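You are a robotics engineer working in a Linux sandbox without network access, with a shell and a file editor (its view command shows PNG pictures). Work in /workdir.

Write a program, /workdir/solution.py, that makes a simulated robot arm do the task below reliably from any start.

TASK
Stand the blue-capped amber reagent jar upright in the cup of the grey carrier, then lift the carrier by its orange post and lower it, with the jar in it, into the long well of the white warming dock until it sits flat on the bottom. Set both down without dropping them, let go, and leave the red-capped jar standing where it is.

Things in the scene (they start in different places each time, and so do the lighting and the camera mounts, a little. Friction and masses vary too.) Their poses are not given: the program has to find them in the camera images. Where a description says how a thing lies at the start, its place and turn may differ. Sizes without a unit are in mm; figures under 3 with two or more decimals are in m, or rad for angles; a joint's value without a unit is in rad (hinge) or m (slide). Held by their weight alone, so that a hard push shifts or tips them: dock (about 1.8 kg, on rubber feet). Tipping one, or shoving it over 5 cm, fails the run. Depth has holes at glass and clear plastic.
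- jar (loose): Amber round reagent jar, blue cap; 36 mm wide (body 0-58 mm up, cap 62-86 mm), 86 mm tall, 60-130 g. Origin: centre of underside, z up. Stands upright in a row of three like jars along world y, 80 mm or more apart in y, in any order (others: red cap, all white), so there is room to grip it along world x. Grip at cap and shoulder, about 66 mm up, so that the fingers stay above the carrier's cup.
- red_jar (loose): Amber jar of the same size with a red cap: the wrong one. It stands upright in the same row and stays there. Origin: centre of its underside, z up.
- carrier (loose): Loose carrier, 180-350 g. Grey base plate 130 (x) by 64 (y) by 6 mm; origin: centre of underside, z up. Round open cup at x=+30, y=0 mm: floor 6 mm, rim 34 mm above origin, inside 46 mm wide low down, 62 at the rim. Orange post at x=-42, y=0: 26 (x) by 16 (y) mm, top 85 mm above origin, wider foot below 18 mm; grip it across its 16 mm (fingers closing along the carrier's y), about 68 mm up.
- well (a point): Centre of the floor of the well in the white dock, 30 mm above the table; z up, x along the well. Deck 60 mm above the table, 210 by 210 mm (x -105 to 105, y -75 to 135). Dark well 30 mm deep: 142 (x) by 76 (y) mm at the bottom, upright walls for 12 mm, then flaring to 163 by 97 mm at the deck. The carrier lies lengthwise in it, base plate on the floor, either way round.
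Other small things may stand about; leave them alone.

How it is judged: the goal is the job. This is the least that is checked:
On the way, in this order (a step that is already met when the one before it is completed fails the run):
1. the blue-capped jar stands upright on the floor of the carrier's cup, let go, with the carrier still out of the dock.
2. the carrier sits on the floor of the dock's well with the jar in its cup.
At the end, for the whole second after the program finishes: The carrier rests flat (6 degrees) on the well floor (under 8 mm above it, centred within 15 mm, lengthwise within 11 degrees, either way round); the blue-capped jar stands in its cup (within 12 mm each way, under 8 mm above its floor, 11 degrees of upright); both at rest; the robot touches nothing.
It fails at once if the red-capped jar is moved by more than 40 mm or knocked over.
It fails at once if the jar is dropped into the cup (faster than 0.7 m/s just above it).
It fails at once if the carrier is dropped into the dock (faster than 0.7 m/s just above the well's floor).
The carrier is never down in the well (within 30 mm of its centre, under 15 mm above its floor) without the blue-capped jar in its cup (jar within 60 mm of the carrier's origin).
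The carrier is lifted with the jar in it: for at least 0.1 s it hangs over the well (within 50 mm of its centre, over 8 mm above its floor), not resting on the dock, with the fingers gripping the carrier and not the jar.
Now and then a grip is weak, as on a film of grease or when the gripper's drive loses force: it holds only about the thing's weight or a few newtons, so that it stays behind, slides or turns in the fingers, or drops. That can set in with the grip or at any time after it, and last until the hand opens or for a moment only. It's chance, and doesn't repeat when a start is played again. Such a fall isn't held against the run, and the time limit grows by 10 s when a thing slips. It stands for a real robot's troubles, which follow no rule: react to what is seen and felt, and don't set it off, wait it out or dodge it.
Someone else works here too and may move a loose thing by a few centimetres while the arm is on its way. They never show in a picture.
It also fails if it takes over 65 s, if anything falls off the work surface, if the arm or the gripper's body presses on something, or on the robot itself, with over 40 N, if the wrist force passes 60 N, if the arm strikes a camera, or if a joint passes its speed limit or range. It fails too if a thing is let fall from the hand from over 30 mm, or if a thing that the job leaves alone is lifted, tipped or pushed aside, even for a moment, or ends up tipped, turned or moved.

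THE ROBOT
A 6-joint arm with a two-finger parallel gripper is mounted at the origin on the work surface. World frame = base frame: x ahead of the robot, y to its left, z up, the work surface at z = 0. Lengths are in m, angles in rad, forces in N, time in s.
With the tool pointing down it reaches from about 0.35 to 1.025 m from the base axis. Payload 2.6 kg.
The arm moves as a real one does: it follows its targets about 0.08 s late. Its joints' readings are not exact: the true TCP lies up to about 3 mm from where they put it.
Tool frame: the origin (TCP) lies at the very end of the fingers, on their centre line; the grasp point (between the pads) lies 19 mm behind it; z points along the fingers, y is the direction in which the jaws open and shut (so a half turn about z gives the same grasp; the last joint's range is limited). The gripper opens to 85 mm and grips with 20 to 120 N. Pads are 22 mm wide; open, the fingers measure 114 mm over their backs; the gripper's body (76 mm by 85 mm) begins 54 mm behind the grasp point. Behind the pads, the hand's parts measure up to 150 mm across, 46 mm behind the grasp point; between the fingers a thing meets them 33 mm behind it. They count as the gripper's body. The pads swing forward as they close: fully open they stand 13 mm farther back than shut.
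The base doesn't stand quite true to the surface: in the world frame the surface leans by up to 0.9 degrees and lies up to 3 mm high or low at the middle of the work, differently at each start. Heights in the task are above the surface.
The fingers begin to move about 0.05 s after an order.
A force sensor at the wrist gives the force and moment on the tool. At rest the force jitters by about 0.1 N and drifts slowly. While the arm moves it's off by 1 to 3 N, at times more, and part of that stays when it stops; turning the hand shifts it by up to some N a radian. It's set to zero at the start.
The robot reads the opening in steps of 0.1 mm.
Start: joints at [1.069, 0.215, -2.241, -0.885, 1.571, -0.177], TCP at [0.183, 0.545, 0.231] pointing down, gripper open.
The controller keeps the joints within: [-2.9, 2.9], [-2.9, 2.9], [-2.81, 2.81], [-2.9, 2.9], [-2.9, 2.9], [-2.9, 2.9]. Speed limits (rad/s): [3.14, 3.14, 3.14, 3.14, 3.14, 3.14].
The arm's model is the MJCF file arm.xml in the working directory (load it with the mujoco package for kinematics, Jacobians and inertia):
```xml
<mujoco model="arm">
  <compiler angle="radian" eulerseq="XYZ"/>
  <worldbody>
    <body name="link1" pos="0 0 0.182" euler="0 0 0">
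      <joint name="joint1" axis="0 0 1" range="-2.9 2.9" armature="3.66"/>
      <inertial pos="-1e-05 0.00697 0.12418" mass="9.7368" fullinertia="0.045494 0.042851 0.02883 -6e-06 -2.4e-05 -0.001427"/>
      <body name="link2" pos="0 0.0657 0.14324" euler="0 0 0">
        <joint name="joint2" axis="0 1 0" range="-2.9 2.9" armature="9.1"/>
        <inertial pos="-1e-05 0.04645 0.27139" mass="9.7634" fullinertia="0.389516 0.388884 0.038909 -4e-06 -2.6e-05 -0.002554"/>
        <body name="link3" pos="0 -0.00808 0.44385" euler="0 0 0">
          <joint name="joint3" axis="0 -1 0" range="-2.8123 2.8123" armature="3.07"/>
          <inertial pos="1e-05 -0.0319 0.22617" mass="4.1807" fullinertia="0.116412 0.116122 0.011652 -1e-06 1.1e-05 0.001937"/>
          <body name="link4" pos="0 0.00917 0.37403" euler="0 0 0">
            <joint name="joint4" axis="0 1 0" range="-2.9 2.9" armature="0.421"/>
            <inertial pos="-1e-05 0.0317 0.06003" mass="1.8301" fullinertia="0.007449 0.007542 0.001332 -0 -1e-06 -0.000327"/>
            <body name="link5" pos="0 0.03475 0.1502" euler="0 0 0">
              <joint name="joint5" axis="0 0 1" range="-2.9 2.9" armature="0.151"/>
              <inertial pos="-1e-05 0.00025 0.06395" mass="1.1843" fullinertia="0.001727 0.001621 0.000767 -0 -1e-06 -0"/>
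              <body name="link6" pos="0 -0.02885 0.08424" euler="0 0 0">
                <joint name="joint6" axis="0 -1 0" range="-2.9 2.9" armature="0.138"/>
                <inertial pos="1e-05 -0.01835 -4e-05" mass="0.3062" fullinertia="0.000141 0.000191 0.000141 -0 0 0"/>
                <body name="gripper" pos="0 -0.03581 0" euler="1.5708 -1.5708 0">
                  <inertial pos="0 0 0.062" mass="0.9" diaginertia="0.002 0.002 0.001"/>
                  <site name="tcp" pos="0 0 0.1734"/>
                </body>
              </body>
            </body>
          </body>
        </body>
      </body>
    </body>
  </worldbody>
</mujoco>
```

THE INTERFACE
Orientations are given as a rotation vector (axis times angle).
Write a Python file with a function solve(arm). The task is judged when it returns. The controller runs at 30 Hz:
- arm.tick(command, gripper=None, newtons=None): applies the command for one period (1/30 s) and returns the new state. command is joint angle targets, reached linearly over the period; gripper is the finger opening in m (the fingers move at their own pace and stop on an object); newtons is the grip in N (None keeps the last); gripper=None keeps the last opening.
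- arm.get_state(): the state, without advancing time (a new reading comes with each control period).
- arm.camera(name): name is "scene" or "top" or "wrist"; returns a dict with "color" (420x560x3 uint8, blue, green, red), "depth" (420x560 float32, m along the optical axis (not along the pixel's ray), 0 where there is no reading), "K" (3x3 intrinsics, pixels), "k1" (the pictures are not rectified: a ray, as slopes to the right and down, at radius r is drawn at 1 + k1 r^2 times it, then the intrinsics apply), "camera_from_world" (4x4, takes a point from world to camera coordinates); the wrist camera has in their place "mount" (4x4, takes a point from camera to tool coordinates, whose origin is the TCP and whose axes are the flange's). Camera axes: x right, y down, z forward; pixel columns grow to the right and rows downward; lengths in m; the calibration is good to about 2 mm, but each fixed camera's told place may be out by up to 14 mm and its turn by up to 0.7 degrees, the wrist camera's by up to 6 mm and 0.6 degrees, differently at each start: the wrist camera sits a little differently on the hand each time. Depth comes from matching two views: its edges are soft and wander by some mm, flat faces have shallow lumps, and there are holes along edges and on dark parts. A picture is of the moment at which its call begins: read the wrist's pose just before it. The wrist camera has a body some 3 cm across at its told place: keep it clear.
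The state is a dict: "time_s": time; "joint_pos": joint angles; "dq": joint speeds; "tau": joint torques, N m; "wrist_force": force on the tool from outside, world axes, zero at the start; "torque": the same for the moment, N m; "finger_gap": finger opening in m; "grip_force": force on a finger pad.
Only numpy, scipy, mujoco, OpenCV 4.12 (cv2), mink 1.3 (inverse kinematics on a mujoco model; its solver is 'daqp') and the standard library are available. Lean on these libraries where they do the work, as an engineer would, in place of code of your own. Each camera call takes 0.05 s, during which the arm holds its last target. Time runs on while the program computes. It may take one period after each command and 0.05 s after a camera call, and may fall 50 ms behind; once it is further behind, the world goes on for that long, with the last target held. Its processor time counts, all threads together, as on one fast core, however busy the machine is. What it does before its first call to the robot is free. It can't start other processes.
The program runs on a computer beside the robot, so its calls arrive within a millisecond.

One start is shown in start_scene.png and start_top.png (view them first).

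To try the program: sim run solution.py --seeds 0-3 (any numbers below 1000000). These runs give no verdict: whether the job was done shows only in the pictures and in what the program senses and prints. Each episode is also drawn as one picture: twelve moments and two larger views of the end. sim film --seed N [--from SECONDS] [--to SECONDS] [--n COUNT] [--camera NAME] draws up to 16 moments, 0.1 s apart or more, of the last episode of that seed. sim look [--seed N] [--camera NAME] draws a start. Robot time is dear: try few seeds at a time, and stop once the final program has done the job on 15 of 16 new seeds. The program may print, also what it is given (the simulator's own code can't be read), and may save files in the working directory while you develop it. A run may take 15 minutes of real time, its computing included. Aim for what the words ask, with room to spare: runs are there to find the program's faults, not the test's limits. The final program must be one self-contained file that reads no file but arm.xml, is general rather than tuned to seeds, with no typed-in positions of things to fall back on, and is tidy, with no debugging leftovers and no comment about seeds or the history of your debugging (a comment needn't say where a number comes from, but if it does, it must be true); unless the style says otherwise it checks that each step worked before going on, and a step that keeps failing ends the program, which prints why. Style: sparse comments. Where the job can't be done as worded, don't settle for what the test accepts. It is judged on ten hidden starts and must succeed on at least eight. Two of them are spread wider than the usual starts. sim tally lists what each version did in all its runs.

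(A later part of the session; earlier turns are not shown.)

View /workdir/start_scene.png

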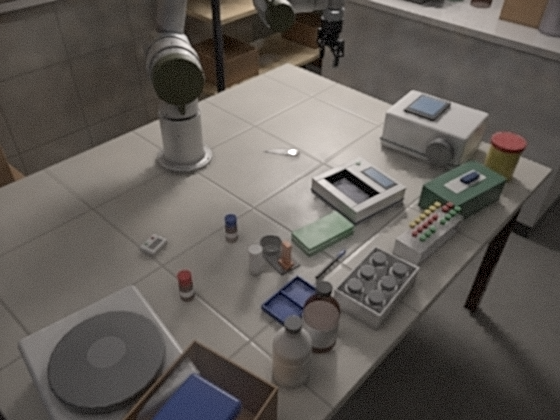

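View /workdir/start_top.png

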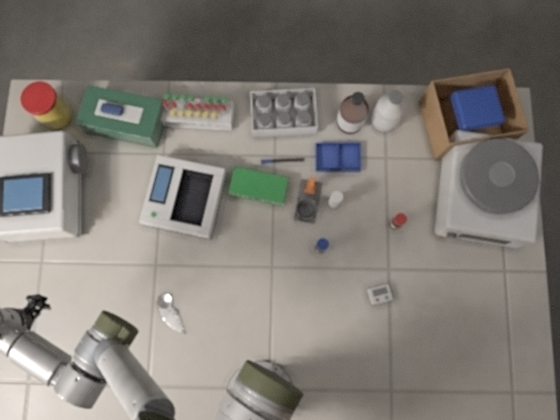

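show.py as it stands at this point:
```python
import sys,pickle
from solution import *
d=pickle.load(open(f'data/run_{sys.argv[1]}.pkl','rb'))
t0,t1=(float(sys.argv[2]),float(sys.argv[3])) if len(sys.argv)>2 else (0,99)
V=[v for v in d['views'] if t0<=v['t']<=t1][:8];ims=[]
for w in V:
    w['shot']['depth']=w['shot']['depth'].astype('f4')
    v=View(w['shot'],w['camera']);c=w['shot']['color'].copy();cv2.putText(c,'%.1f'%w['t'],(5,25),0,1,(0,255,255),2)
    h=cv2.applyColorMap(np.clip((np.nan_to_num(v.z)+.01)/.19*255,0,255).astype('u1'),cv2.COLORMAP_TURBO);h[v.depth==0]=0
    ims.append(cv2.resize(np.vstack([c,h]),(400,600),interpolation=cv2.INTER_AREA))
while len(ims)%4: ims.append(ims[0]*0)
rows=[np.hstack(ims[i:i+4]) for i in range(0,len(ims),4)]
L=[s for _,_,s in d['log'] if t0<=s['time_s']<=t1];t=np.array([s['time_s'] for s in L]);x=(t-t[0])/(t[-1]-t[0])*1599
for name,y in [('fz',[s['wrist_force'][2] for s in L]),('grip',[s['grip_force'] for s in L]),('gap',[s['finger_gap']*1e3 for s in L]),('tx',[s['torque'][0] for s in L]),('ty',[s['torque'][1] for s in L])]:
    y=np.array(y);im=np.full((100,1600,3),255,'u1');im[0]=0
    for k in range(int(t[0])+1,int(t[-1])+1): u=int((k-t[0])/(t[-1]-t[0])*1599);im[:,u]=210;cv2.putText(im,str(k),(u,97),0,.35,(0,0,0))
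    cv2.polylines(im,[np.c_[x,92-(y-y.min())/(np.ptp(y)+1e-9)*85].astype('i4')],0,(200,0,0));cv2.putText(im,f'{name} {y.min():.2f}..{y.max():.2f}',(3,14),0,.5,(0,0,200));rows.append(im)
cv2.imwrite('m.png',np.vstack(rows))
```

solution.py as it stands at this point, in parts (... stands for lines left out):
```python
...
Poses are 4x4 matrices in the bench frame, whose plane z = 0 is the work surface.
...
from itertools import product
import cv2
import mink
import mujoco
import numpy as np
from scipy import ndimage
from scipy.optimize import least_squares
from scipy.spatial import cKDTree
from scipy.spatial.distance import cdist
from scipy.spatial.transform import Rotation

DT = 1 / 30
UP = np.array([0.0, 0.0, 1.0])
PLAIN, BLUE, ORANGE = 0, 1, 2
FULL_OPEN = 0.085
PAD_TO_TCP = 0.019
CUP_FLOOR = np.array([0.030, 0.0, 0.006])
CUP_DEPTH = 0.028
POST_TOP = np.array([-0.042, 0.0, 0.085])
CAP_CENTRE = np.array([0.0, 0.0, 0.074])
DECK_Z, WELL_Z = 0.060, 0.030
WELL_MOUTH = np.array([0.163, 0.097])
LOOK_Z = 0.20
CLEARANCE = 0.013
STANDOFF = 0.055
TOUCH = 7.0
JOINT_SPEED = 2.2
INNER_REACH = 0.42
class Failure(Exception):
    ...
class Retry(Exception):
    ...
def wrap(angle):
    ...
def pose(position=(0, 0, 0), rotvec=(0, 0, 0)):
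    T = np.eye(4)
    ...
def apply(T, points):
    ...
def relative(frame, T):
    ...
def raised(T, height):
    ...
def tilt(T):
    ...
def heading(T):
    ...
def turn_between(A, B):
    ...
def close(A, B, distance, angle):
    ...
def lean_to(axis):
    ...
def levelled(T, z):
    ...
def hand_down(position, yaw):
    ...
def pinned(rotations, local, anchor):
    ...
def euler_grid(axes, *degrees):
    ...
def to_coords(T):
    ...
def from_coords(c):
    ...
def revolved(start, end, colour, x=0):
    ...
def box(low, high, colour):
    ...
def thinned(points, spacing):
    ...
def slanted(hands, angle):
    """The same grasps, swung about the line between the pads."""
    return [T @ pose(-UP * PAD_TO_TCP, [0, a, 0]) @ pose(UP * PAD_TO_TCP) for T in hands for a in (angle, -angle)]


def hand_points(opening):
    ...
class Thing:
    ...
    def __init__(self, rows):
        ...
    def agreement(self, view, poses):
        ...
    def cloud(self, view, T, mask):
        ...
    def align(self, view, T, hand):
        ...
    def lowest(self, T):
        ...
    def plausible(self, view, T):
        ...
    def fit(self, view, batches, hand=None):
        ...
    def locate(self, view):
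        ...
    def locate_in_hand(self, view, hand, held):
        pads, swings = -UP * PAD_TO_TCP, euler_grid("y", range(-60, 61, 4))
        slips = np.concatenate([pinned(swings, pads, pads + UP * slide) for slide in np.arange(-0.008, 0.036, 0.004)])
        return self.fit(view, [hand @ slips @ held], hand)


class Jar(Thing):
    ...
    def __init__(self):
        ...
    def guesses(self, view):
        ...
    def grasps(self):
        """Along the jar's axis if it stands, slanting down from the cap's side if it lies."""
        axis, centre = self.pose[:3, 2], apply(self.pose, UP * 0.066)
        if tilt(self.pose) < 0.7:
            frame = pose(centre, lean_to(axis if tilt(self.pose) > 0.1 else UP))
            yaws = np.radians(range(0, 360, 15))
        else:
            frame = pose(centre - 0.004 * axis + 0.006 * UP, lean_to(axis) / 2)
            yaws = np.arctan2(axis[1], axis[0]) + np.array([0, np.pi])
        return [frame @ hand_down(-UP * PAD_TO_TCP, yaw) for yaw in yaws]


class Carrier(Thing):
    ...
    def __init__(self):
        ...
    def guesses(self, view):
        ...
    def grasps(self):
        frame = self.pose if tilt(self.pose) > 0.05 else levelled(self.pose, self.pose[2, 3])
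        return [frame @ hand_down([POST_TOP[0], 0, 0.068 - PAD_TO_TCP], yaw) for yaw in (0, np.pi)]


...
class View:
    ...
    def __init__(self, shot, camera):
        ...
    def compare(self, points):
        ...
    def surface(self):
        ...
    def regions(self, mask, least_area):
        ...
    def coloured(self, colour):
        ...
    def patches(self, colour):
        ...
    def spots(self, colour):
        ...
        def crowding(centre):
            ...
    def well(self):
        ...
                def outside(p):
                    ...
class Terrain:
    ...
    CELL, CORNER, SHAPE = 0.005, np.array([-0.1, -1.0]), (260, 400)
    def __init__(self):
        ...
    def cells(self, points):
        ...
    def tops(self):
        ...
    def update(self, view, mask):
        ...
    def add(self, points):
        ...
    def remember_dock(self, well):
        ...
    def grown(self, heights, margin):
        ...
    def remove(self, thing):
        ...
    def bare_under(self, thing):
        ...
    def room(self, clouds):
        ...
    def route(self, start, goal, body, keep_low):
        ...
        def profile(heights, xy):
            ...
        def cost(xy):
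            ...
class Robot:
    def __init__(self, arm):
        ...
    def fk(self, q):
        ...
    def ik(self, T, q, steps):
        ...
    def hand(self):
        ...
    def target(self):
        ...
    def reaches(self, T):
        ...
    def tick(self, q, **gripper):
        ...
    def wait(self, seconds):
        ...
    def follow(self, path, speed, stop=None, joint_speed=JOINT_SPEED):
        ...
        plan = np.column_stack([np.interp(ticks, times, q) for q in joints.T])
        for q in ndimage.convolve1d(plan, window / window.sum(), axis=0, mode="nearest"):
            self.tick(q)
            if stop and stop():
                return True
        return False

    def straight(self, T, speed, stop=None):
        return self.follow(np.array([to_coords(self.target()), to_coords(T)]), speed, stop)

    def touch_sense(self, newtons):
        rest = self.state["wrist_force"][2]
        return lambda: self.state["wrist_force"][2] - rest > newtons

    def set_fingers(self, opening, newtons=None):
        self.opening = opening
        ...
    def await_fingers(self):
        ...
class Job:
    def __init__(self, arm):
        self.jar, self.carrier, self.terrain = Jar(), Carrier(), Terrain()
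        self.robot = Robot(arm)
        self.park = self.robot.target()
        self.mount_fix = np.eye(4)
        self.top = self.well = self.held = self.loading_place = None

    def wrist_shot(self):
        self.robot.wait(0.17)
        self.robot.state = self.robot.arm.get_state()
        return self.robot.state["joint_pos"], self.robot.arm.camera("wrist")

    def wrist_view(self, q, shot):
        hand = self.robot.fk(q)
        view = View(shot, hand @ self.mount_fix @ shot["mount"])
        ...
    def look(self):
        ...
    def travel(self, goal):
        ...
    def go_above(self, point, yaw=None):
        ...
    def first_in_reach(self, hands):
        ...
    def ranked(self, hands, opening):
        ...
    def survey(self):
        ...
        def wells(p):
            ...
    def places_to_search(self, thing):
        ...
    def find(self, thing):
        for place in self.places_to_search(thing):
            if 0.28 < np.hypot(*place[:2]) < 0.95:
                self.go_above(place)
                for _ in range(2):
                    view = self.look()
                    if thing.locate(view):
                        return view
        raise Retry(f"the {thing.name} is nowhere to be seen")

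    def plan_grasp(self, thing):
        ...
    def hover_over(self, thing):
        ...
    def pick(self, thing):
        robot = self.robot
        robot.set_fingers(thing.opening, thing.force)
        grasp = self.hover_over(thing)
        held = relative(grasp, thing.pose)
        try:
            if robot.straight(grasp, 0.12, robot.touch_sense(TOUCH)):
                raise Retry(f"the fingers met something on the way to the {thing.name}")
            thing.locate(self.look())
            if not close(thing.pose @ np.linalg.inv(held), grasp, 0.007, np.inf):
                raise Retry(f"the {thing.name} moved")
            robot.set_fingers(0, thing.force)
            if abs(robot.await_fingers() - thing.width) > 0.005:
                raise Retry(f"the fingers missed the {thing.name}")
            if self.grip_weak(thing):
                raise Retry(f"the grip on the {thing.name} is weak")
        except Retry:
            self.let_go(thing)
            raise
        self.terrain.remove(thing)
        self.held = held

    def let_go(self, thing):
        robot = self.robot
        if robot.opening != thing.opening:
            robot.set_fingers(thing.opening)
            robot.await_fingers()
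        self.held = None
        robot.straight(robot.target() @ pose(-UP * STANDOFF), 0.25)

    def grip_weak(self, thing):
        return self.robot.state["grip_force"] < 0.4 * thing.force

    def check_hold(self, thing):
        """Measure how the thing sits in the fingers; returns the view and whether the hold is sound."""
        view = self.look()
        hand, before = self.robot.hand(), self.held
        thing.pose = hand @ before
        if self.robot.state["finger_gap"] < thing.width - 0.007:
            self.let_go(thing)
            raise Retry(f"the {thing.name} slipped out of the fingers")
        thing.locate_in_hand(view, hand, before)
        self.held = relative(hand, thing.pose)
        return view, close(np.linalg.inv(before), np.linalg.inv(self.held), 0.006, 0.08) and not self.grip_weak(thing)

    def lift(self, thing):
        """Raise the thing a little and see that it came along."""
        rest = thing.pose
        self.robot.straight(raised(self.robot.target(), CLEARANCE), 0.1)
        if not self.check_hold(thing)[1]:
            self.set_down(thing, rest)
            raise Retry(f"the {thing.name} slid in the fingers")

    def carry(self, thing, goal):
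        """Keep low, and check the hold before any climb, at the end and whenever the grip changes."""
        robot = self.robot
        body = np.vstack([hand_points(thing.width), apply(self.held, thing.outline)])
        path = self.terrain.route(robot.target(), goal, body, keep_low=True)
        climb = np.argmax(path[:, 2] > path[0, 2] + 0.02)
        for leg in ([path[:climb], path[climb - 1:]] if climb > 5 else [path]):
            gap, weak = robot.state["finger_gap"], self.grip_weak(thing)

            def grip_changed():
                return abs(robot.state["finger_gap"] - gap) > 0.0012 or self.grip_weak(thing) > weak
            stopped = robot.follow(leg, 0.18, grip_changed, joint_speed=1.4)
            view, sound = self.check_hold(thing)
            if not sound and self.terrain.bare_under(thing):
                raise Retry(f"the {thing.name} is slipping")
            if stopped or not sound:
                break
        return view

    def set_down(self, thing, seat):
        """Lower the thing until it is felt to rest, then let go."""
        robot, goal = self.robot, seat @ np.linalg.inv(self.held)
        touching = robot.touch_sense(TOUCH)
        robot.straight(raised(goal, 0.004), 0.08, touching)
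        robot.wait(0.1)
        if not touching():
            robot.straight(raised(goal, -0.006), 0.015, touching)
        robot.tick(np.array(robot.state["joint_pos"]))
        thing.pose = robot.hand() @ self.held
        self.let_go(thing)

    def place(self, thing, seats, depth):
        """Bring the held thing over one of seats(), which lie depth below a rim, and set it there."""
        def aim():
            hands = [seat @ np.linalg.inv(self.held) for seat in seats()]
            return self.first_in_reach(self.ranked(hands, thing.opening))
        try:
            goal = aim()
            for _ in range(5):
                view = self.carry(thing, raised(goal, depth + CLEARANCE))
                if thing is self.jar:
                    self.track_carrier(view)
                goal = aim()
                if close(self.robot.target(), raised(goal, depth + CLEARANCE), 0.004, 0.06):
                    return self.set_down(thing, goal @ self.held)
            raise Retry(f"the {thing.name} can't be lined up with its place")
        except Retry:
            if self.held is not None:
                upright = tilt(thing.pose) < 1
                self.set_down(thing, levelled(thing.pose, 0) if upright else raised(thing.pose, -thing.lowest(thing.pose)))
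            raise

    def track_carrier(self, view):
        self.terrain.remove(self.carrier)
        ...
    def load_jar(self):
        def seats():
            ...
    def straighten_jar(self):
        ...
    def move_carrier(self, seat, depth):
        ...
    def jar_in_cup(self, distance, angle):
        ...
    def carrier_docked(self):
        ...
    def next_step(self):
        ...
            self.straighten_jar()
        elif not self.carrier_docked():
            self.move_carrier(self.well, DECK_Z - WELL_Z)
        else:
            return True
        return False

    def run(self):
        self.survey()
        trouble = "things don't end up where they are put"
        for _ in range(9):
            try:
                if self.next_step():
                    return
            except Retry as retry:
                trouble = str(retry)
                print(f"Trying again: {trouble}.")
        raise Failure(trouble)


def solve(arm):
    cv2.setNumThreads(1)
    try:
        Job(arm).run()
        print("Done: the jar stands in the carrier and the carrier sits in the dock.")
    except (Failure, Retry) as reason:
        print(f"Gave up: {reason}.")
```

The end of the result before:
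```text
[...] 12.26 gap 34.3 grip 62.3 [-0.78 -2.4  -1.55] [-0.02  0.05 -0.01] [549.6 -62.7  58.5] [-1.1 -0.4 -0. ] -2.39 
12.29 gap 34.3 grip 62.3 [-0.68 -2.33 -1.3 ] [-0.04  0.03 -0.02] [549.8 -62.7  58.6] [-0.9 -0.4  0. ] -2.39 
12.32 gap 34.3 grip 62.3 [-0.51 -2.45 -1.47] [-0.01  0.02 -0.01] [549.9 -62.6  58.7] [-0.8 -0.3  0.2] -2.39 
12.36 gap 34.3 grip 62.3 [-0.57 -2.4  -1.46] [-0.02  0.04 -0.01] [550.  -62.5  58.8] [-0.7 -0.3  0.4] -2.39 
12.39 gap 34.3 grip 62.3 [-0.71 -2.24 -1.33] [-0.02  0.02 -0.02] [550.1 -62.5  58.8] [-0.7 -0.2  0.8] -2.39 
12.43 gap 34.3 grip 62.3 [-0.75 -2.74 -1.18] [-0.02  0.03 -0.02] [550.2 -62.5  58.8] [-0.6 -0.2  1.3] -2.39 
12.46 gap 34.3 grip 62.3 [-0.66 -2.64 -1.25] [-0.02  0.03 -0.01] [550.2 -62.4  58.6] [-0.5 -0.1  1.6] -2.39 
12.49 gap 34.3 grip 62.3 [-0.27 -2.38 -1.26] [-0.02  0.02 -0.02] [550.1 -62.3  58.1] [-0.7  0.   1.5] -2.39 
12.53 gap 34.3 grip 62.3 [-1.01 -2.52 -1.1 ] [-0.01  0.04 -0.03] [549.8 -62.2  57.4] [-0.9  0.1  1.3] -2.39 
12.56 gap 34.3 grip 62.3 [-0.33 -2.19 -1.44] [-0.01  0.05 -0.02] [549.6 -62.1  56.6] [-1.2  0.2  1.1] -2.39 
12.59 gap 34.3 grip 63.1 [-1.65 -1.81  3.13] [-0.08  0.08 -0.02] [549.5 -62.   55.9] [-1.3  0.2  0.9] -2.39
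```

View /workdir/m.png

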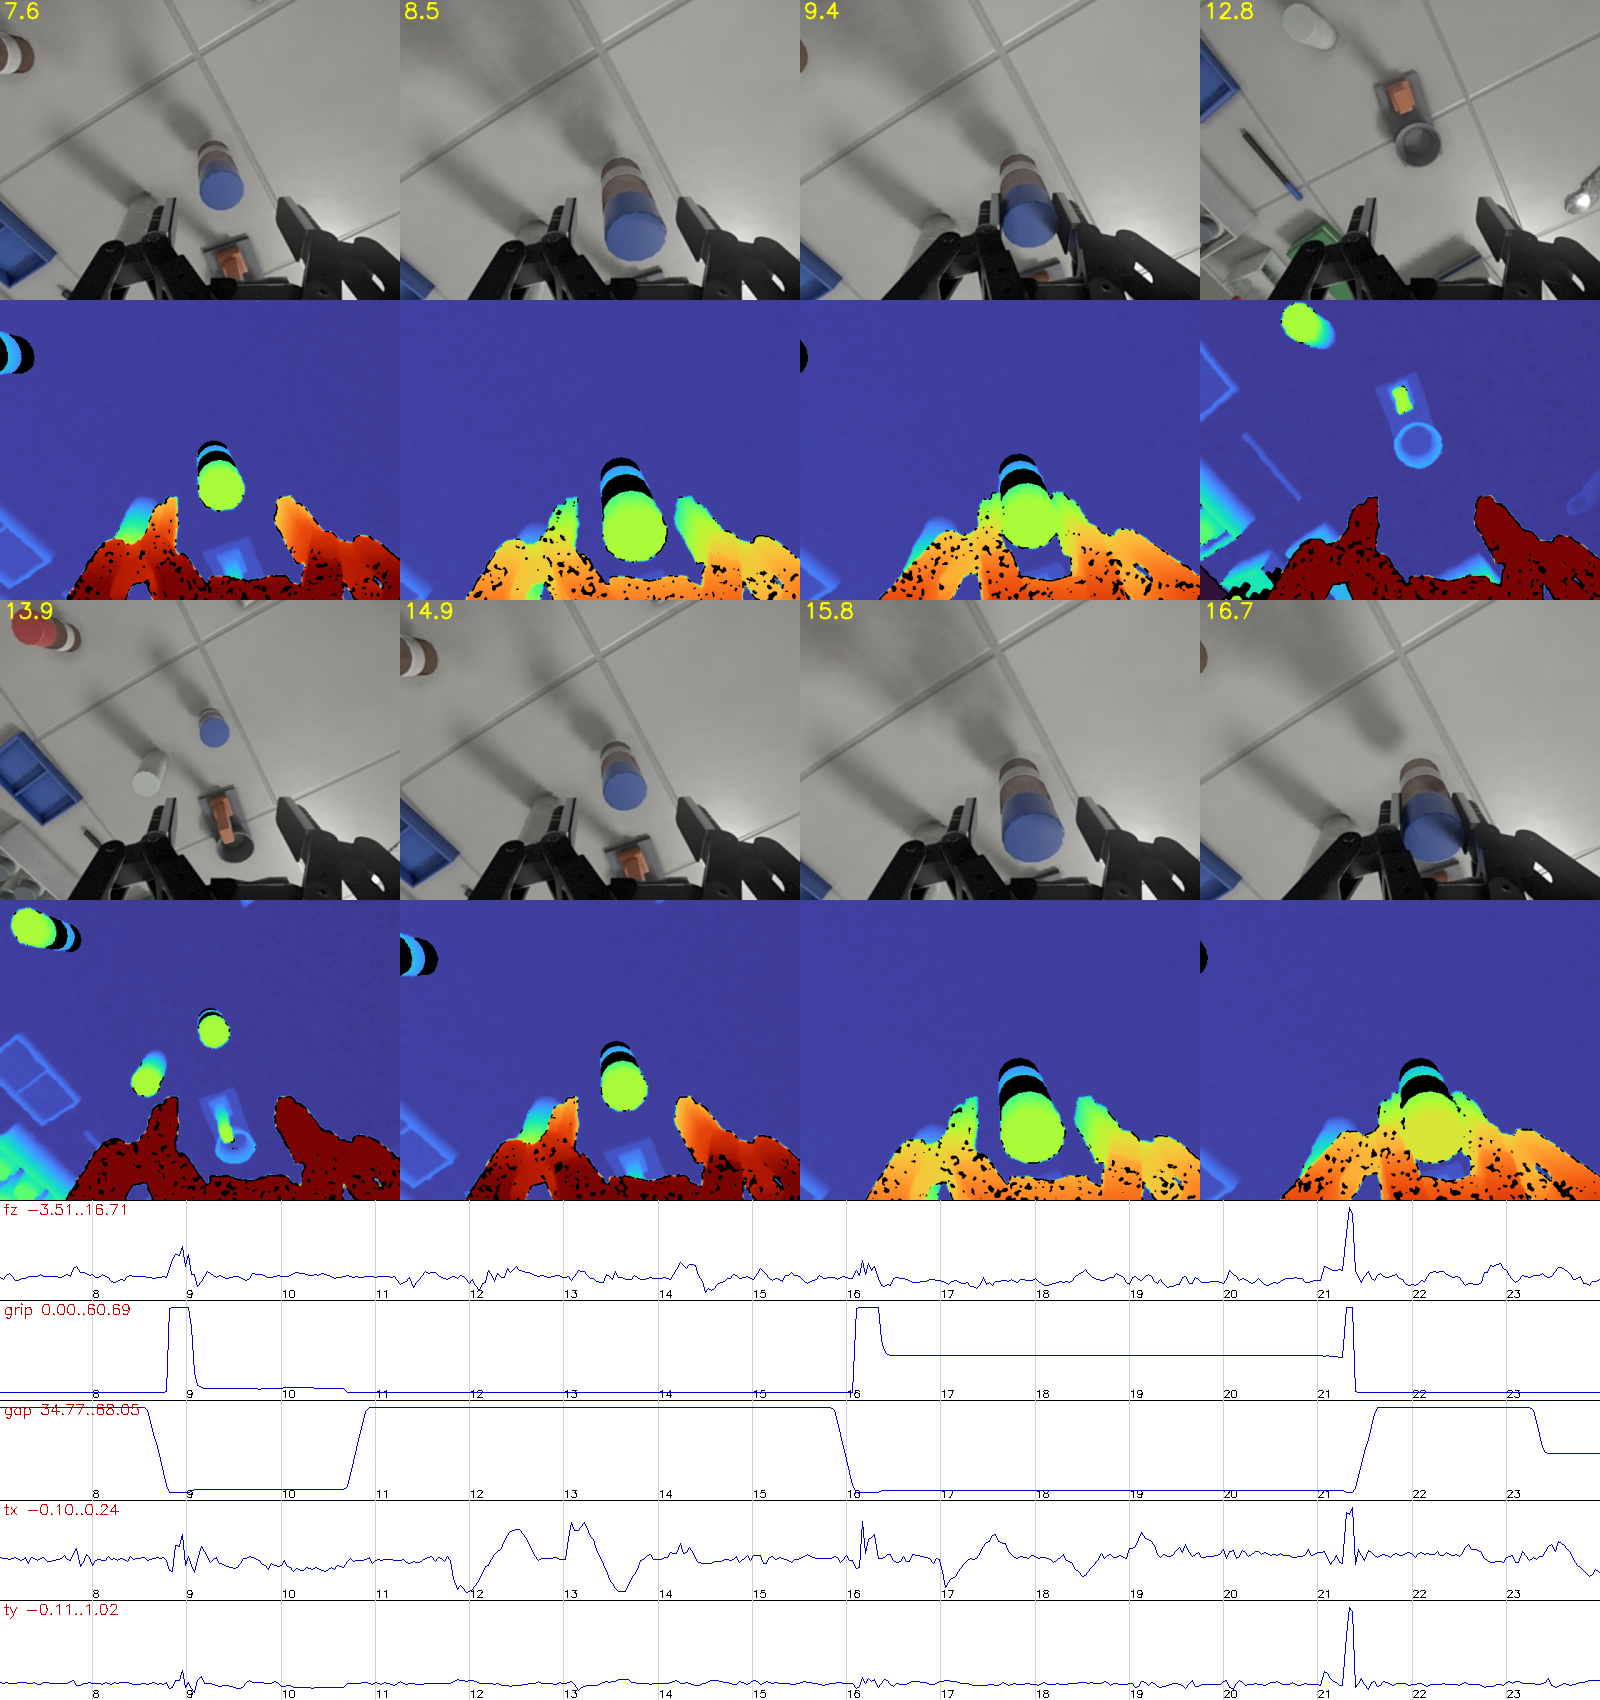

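```bash
cd /workdir; cat solution.py > exp.py; cat >> exp.py <<'E'

def solve(arm):
    j=Job(arm); j.survey(); j.find(j.jar); r=j.robot; base=Jar.grasps
    for dz,force in [(0,60),(0,60),(-.006,60),(0,100),(0,35),(.006,60),(0,60)]:
        j.jar.force=force; j.jar.grasps=lambda:[raised(T,dz) for T in base(j.jar)]
        try:
            j.pick(j.jar); rest=j.jar.pose; g0=r.state['grip_force'],r.state['finger_gap'],r.state['wrist_force'][2]
            r.straight(raised(r.target(),CLEARANCE),.1); j.check_hold(j.jar)
            print(dz,force,np.round(g0,4),'->',round(r.state['grip_force'],1),r.state['finger_gap'],(j.held[:3,3]*1e3).round(1))
            j.set_down(j.jar,rest)
        except Retry as e: print(dz,force,e)
E
sim run exp.py --seeds 1
```

```text
seed 1: ran (36.88 s, 0.07 s of it while the program computed)
  peaks (forces smoothed over 0.04 s; joint_speed as a share of its limit): {'wrist_N': 15.44, 'joint_speed': 0.7}
  printed:
    0 60 [6.06859e+01 3.48000e-02 6.12060e+00] -> 60.1 0.034768 [-0.8  0.  47.7]
    0 60 [ 6.04726e+01  3.48000e-02 -9.02900e-01] -> 60.5 0.034768 [-0.4  0.1 45.7]
    -0.006 60 [ 6.01317e+01  3.48000e-02 -3.44100e-01] -> 60.1 0.034768 [-0.6 -0.  39.8]
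    0 100 [9.95884e+01 3.41000e-02 1.91620e+00] -> 99.3 0.034132 [-0.7 -0.1 47.6]
    0 35 [ 3.58643e+01  3.52000e-02 -5.39100e-01] -> 35.9 0.035192 [-0.4 -0.  45.6]
    0.006 60 [6.07834e+01 3.46000e-02 4.22700e-01] -> 60.7 0.034556 [-0.7  0.2 53.6]
    0 60 [ 6.06112e+01  3.48000e-02 -5.15200e-01] -> 60.6 0.034768 [-0.5 -0.1 46.1]
seed 1 drawn, picture: /workdir/pics/film_11_1.png
1 run
```

```bash
cd /workdir; cat > edlib.py <<'E'
s=open('solution.py').read()
def rep(a,b):
    global s
    assert s.count(a)==1,(s.count(a),a); s=s.replace(a,b)
def between(a,b,new):
    global s
    i=s.index(a);j=s.index(b,i);s=s[:i]+new+s[j:]
def save(): open('solution.py','w').write(s)
E
cat > ed2.py <<'E'
from edlib import *
between("    def straight(self","    def touch_sense",'''    def straight(self, T, speed, touching=None):
        """Move in a line; True if a touch ended the move, the arm then holding where it is."""
        touched = self.follow(np.array([to_coords(self.target()), to_coords(T)]), speed, touching)
        if touched:
            self.tick(np.array(self.state["joint_pos"]))
        return touched

''')
rep("""    def wrist_shot(self):
        self.robot.wait(0.17)
""","""    def wrist_shot(self, settle=0.17):
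        self.robot.wait(settle)
""")
rep("0.4 * thing.force","0.6 * thing.force")
rep("""    def check_hold(self, thing):""","""    def check_hold(self, thing, settle=0.1):""")
rep("""        view = self.look()
        hand, before""","""        view = self.wrist_view(*self.wrist_shot(settle))
        hand, before""")
between("    def carry(self","        except Retry:\n            if self.held is not None",'''    def carry(self, thing, goal):
        """Keep low, checking the hold before any climb; a slip over bare bench ends the trip."""
        robot, gap = self.robot, self.robot.state["finger_gap"]

        def must_land():
            thing.pose = robot.target() @ self.held
            slipping = abs(robot.state["finger_gap"] - gap) > 0.0007 or self.grip_weak(thing)
            return self.dropped(thing) or (slipping and self.terrain.bare_under(thing))
        body = np.vstack([hand_points(thing.width), apply(self.held, thing.outline)])
        path = self.terrain.route(robot.target(), goal, body, keep_low=True)
        climb = np.argmax(path[:, 2] > path[0, 2] + 0.02)
        for leg in ([path[:climb], path[climb - 1:]] if climb > 5 else [path]):
            stopped = robot.follow(leg, 0.18, must_land, joint_speed=1.4)
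            view, sound = self.check_hold(thing, 0 if stopped else 0.1)
            if stopped or (not sound and self.terrain.bare_under(thing)):
                raise Retry(f"the {thing.name} was slipping")
            if not sound:
                break
        return view, sound

    def set_down(self, thing, seat):
        """Lower the thing until it is felt to rest, then let go."""
        robot, goal = self.robot, seat @ np.linalg.inv(self.held)
        if not robot.reaches(goal):
            goal = pinned(robot.target()[None, :3, :3], PADS, apply(goal, PADS))[0]
        touching = robot.touch_sense(TOUCH)
        if robot.straight(raised(goal, 0.004), 0.08, touching):
            robot.wait(0.1)
        robot.straight(raised(goal, -0.006), 0.015, touching)
        thing.pose = robot.hand() @ self.held
        self.let_go(thing)

    def place(self, thing, seats, depth):
        """Bring the held thing over one of seats(), which lie depth below a rim, and set it there."""
        def aim():
            hands = [seat @ np.linalg.inv(self.held) for seat in seats()]
            return self.first_in_reach(self.ranked(hands, thing.opening))
        try:
            goal = aim()
            for _ in range(5):
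                view, sound = self.carry(thing, raised(goal, depth + CLEARANCE))
                if thing is self.jar:
                    self.track_carrier(view)
                hand, goal = self.robot.target(), aim()
                offset = np.hypot(*(apply(hand, PADS) - apply(goal, PADS))[:2])
                if (offset < 0.004 and turn_between(hand, goal) < 0.3) or (offset < 0.015 and not sound):
                    return self.set_down(thing, goal @ self.held)
            raise Retry(f"the {thing.name} can't be lined up with its place")
''')
rep("""        if self.robot.state["finger_gap"] < thing.width - 0.007:
""","""        if self.dropped(thing):
""")
rep("    def grip_weak(","""    def dropped(self, thing):
        return self.robot.state["finger_gap"] < thing.width - 0.007

    def grip_weak(""")
rep("PAD_TO_TCP = 0.019","PADS = np.array([0.0, 0.0, -0.019])")
rep("pose(-UP * PAD_TO_TCP, [0, a, 0]) @ pose(UP * PAD_TO_TCP)","pose(PADS, [0, a, 0]) @ pose(-PADS)")
rep("""        pads, swings = -UP * PAD_TO_TCP, euler""","""        swings = euler""")
rep("pinned(swings, pads, pads + UP","pinned(swings, PADS, PADS + UP")
rep("hand_down(-UP * PAD_TO_TCP, yaw)","hand_down(PADS, yaw)")
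rep("hand_down([POST_TOP[0], 0, 0.068 - PAD_TO_TCP], yaw)","hand_down(PADS + [POST_TOP[0], 0, 0.068], yaw)")
between("    def run(self)","def solve",'''    def run(self):
        self.survey()
        troubles = []
        for _ in range(14):
            try:
                if self.next_step():
                    return
            except Retry as retry:
                troubles.append(str(retry))
                if troubles.count(troubles[-1]) == 5:
                    raise Failure(f"{retry}, five times over") from None
                print(f"Trying again: {retry}.")
        raise Failure("things keep ending up out of place")


''')
save()
E
python ed2.py
cat > stage_jar.py <<'E'

_survey = Job.survey
def _staged(self):
    _survey(self)
    self.find(self.carrier); self.find(self.jar)
    while True:
        try: self.pick(self.jar); self.lift(self.jar); break
        except Retry: self.find(self.jar)
    rng = np.random.default_rng(int(self.well[0,3]*100)); p = self.jar.pose[:3,3]*[1,1,0]
    A = rng.uniform(0, 6.28, 40); D = np.c_[np.cos(A), np.sin(A), 0*A]
    room = self.terrain.room([p + np.outer([.02,.05,.08,.1], d) + UP*.002 for d in D])
    d = D[np.argmax(np.minimum(room, .04))]
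    self.robot.straight(pose(p + UP*.016, np.cross(UP, d)*.65) @ pose(-self.jar.pose[:3,3]) @ self.robot.target(), .1)
    self.let_go(self.jar); print('STAGED topple', d)
Job.survey = _staged
E
cat solution.py harness.py stage_jar.py > dev_jar.py; sim run dev_jar.py --seeds 5-7
```

```text
seed 5: ran (29.35 s, 0.5 s of it while the program computed)
  peaks (forces smoothed over 0.04 s; joint_speed as a share of its limit): {'wrist_N': 4.01, 'joint_speed': 0.7}
  printed:
      5.2 fit carr [477.7 -22.5   0.7] [-178.3    0.1    0.1] [199.  13.]
      6.9 fit blue [ 466.6 -408.4    2.2] [ 1.5 -1.   0.1] [54.  0.]
      7.8 fit blue [ 466.  -408.3    2.8] [ 2.1 -0.3  0.4] [64.  0.]
      8.6 fit blue [ 465.4 -408.3    3.1] [ 4.9 -0.2  0.6] [92.  3.]
      9.5 fit blue [ 467.7 -409.8   17.9] [ 2.1 -0.5  0.8] [86.  4.]
          held [ -1.4   0.3 -46.7] [92.1 -0.3  1. ] gap 34.8 grip 60
     11.1 let go [ 467.7 -409.8   17.9] [ 2.1 -0.5  0.8]
    STAGED topple [0.7 0.7 0. ]
     11.1 fix [-4.6 -3.5  0. ] [0.  0.  0.1] bench [-0.   0.1 -4.1] [0.  0.1 0.9] well [415.3 222.1  30. ] [1.7 0.  0. ]
     12.6 fit carr [477.8 -23.    0.6] [-178.     0.1   -0.1] [191.  16.]
     12.6 fit blue False False
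     14.2 fit blue False False
     14.4 fit blue False False
    Trying again: the way leads out of the arm's reach.
     16.0 fit carr [477.7 -23.    0.6] [-177.9    0.2    0. ] [191.  18.]
     16.0 fit blue False False
     17.5 fit blue False False
     17.8 fit blue False False
    Trying again: the way leads out of the arm's reach.
     19.4 fit carr [478.  -23.    0.6] [-177.9    0.    -0.1] [193.  13.]
     19.4 fit blue False False
     20.9 fit blue False False
     21.1 fit blue False False
    Trying again: the way leads out of the arm's reach.
     22.8 fit carr [477.9 -23.1   0.6] [-178.     0.1   -0.1] [193.  13.]
     22.8 fit blue False False
     24.3 fit blue False False
     24.5 fit blue False False
    Trying again: the way leads out of the arm's reach.
     26.2 fit carr [478.1 -23.    0.7] [-178.3    0.1   -0.1] [192.  17.]
     26.2 fit blue False False
     27.7 fit blue False False
     27.9 fit blue False False
    Gave up: the way leads out of the arm's reach, five times over.
    END car/well [  55.3 -246.9  -29.3] [180.    0.1  -0.1] jar/car [ 22.  386.3  18.2] [-179.6   -0.4    0.6]
    /workdir/data/run_17101280.pkl
seed 6: stopped at 29.96 s: the arm or the gripper's body pressed on something with over 40 N (arm forearm on test_tube_rack_near0_c0) (29.96 s, 0.33 s of it while the program computed)
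  peaks (forces smoothed over 0.04 s; joint_speed as a share of its limit): {'wrist_N': 4.29, 'joint_speed': 0.7}
  printed:
      5.1 fit carr [540.3  36.3   0.6] [153.9   0.   -0. ] [200.  14.]
      6.9 fit blue [ 482.3 -395.2    1.8] [ 0.8 -0.1  0. ] [52.  2.]
      7.7 fit blue [ 481.9 -394.8    2.8] [ 1.5 -0.2  0.8] [68.  3.]
      8.6 fit blue [ 481.7 -395.4    3.2] [ 1.4 -0.2  0.3] [94.  3.]
      9.5 fit blue [ 482.5 -396.5   17.5] [ 1.4 -0.3  0.6] [91.  3.]
          held [ -0.3   0.2 -46.2] [91.5 -0.2  0.7] gap 34.7 grip 60
     11.3 let go [ 482.5 -396.5   17.5] [ 1.4 -0.3  0.6]
    STAGED topple [-0.1  1.   0. ]
     11.3 fix [-0.7 -3.7  0. ] [-0.   0.2 -0.2] bench [ 0.1 -0.1 10.7] [0.  0.7 0.3] well [448.2 244.2  30. ] [164.9   0.    0. ]
     12.8 fit carr [540.4  36.    0.5] [154.1   0.1  -0.1] [196.  16.]
     12.8 fit blue False False
     14.5 fit blue False False
     14.7 fit blue False False
     20.3 fit blue False False
     20.5 fit blue False False
     22.7 fit blue False False
     22.9 fit blue False False
     24.4 fit blue False False
     24.6 fit blue False False
    Trying again: the blue-capped jar is nowhere to be seen.
     26.5 fit carr [539.5  36.7   0.6] [153.1  -0.1  -0.1] [182.  22.]
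     26.5 fit blue False False
     28.2 fit blue [ 481.1 -399.5   19.5] [102.5  88.7  10.9] [91. 13.]
     29.7 fit blue [ 480.8 -398.6   20.6] [87.6 89.3 -4.4] [54.  0.]
    END car/well [-142.3  176.5  -29.4] [-11.8  -0.1  -0.1] jar/car [-144.9  414.6   21.1] [-66.   89.5  -4.9]
    /workdir/data/run_17101949.pkl
seed 7: ran (31.17 s, 0.47 s of it while the program computed)
  peaks (forces smoothed over 0.04 s; joint_speed as a share of its limit): {'wrist_N': 5.11, 'joint_speed': 0.7}
  printed:
      5.0 fit carr [440.1  53.2   0.3] [-75.9  -0.2  -0.2] [171.  23.]
      6.9 fit blue [ 536.2 -429.4    2.2] [1.6 0.5 0.2] [53.  1.]
      7.8 fit blue [ 537.1 -429.4    2.7] [2.7 0.3 0.5] [64.  3.]
      8.7 fit blue [ 537.1 -429.1    2.9] [ 5.4 -0.   0.7] [95.  1.]
      9.6 fit blue [ 538.5 -431.4   18.9] [2.7 0.1 0.4] [90.  2.]
          held [ -0.8  -0.2 -46. ] [77.7  0.3  0.7] gap 34.8 grip 60
     11.2 let go [ 538.5 -431.4   18.9] [2.7 0.1 0.4]
    STAGED topple [-1.  -0.3  0. ]
     11.2 fix [-0.7 -0.   0. ] [0.  0.4 0.1] bench [ 0.   0.  -0.8] [-0.  -0.3  0.9] well [465.7 262.6  30. ] [168.8   0.    0. ]
     13.0 fit carr [440.1  53.3   0.3] [-74.6  -0.1   0.1] [189.  24.]
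     13.0 fit blue False False
     14.9 fit blue [ 549.7 -429.5   19.2] [149.9  88.1 -44. ] [91.  9.]
    Trying again: the place is out of the arm's reach.
     16.7 fit carr [439.9  53.3   0.2] [-74.2  -0.1  -0. ] [189.  23.]
     16.7 fit blue False False
     18.6 fit blue [ 549.7 -429.6   19.1] [145.7  87.8 -47.9] [92.  6.]
    Trying again: the place is out of the arm's reach.
     20.4 fit carr [439.7  53.4   0.2] [-74.3  -0.1  -0.1] [195.  19.]
     20.4 fit blue False False
     22.3 fit blue [ 549.8 -429.8   19. ] [145.5  87.6 -47.9] [90.  8.]
    Trying again: the place is out of the arm's reach.
     24.2 fit carr [439.7  53.5   0.3] [-73.6  -0.1   0.1] [192.  25.]
     24.2 fit blue False False
     26.1 fit blue [ 549.7 -429.7   19.1] [142.4  87.6 -51. ] [90.  7.]
    Trying again: the place is out of the arm's reach.
     27.9 fit carr [439.8  53.4   0.3] [-74.   -0.1  -0.1] [190.  25.]
     27.9 fit blue False False
     29.8 fit blue [ 549.6 -429.1   19.3] [131.8  86.8 -62.4] [90.  8.]
    Gave up: the place is out of the arm's reach, five times over.
    END car/well [-15.3 210.2 -29.7] [117.2  -0.1  -0.1] jar/car [494.2 -27.1  18.1] [-156.5   86.8  -64.8]
    /workdir/data/run_17101039.pkl
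seed 5 drawn, picture: /workdir/pics/film_14_5.png
seed 6 drawn, picture: /workdir/pics/film_14_6.png
seed 7 drawn, picture: /workdir/pics/film_14_7.png
3 run
```

```bash
cd /workdir; python show.py 17101280 14 18; cp m.png m0.png; python show.py 17101039 14 19; cp m.png m1.png; python show.py 17101949 14.6 30; python -c "
import cv2,numpy as np
cv2.imwrite('m.png',np.vstack([cv2.imread('m0.png')[:600],cv2.imread('m1.png')[:600],cv2.imread('m.png')[:600]]))"
```

View /workdir/m.png

View /workdir/pics/film_14_6.png

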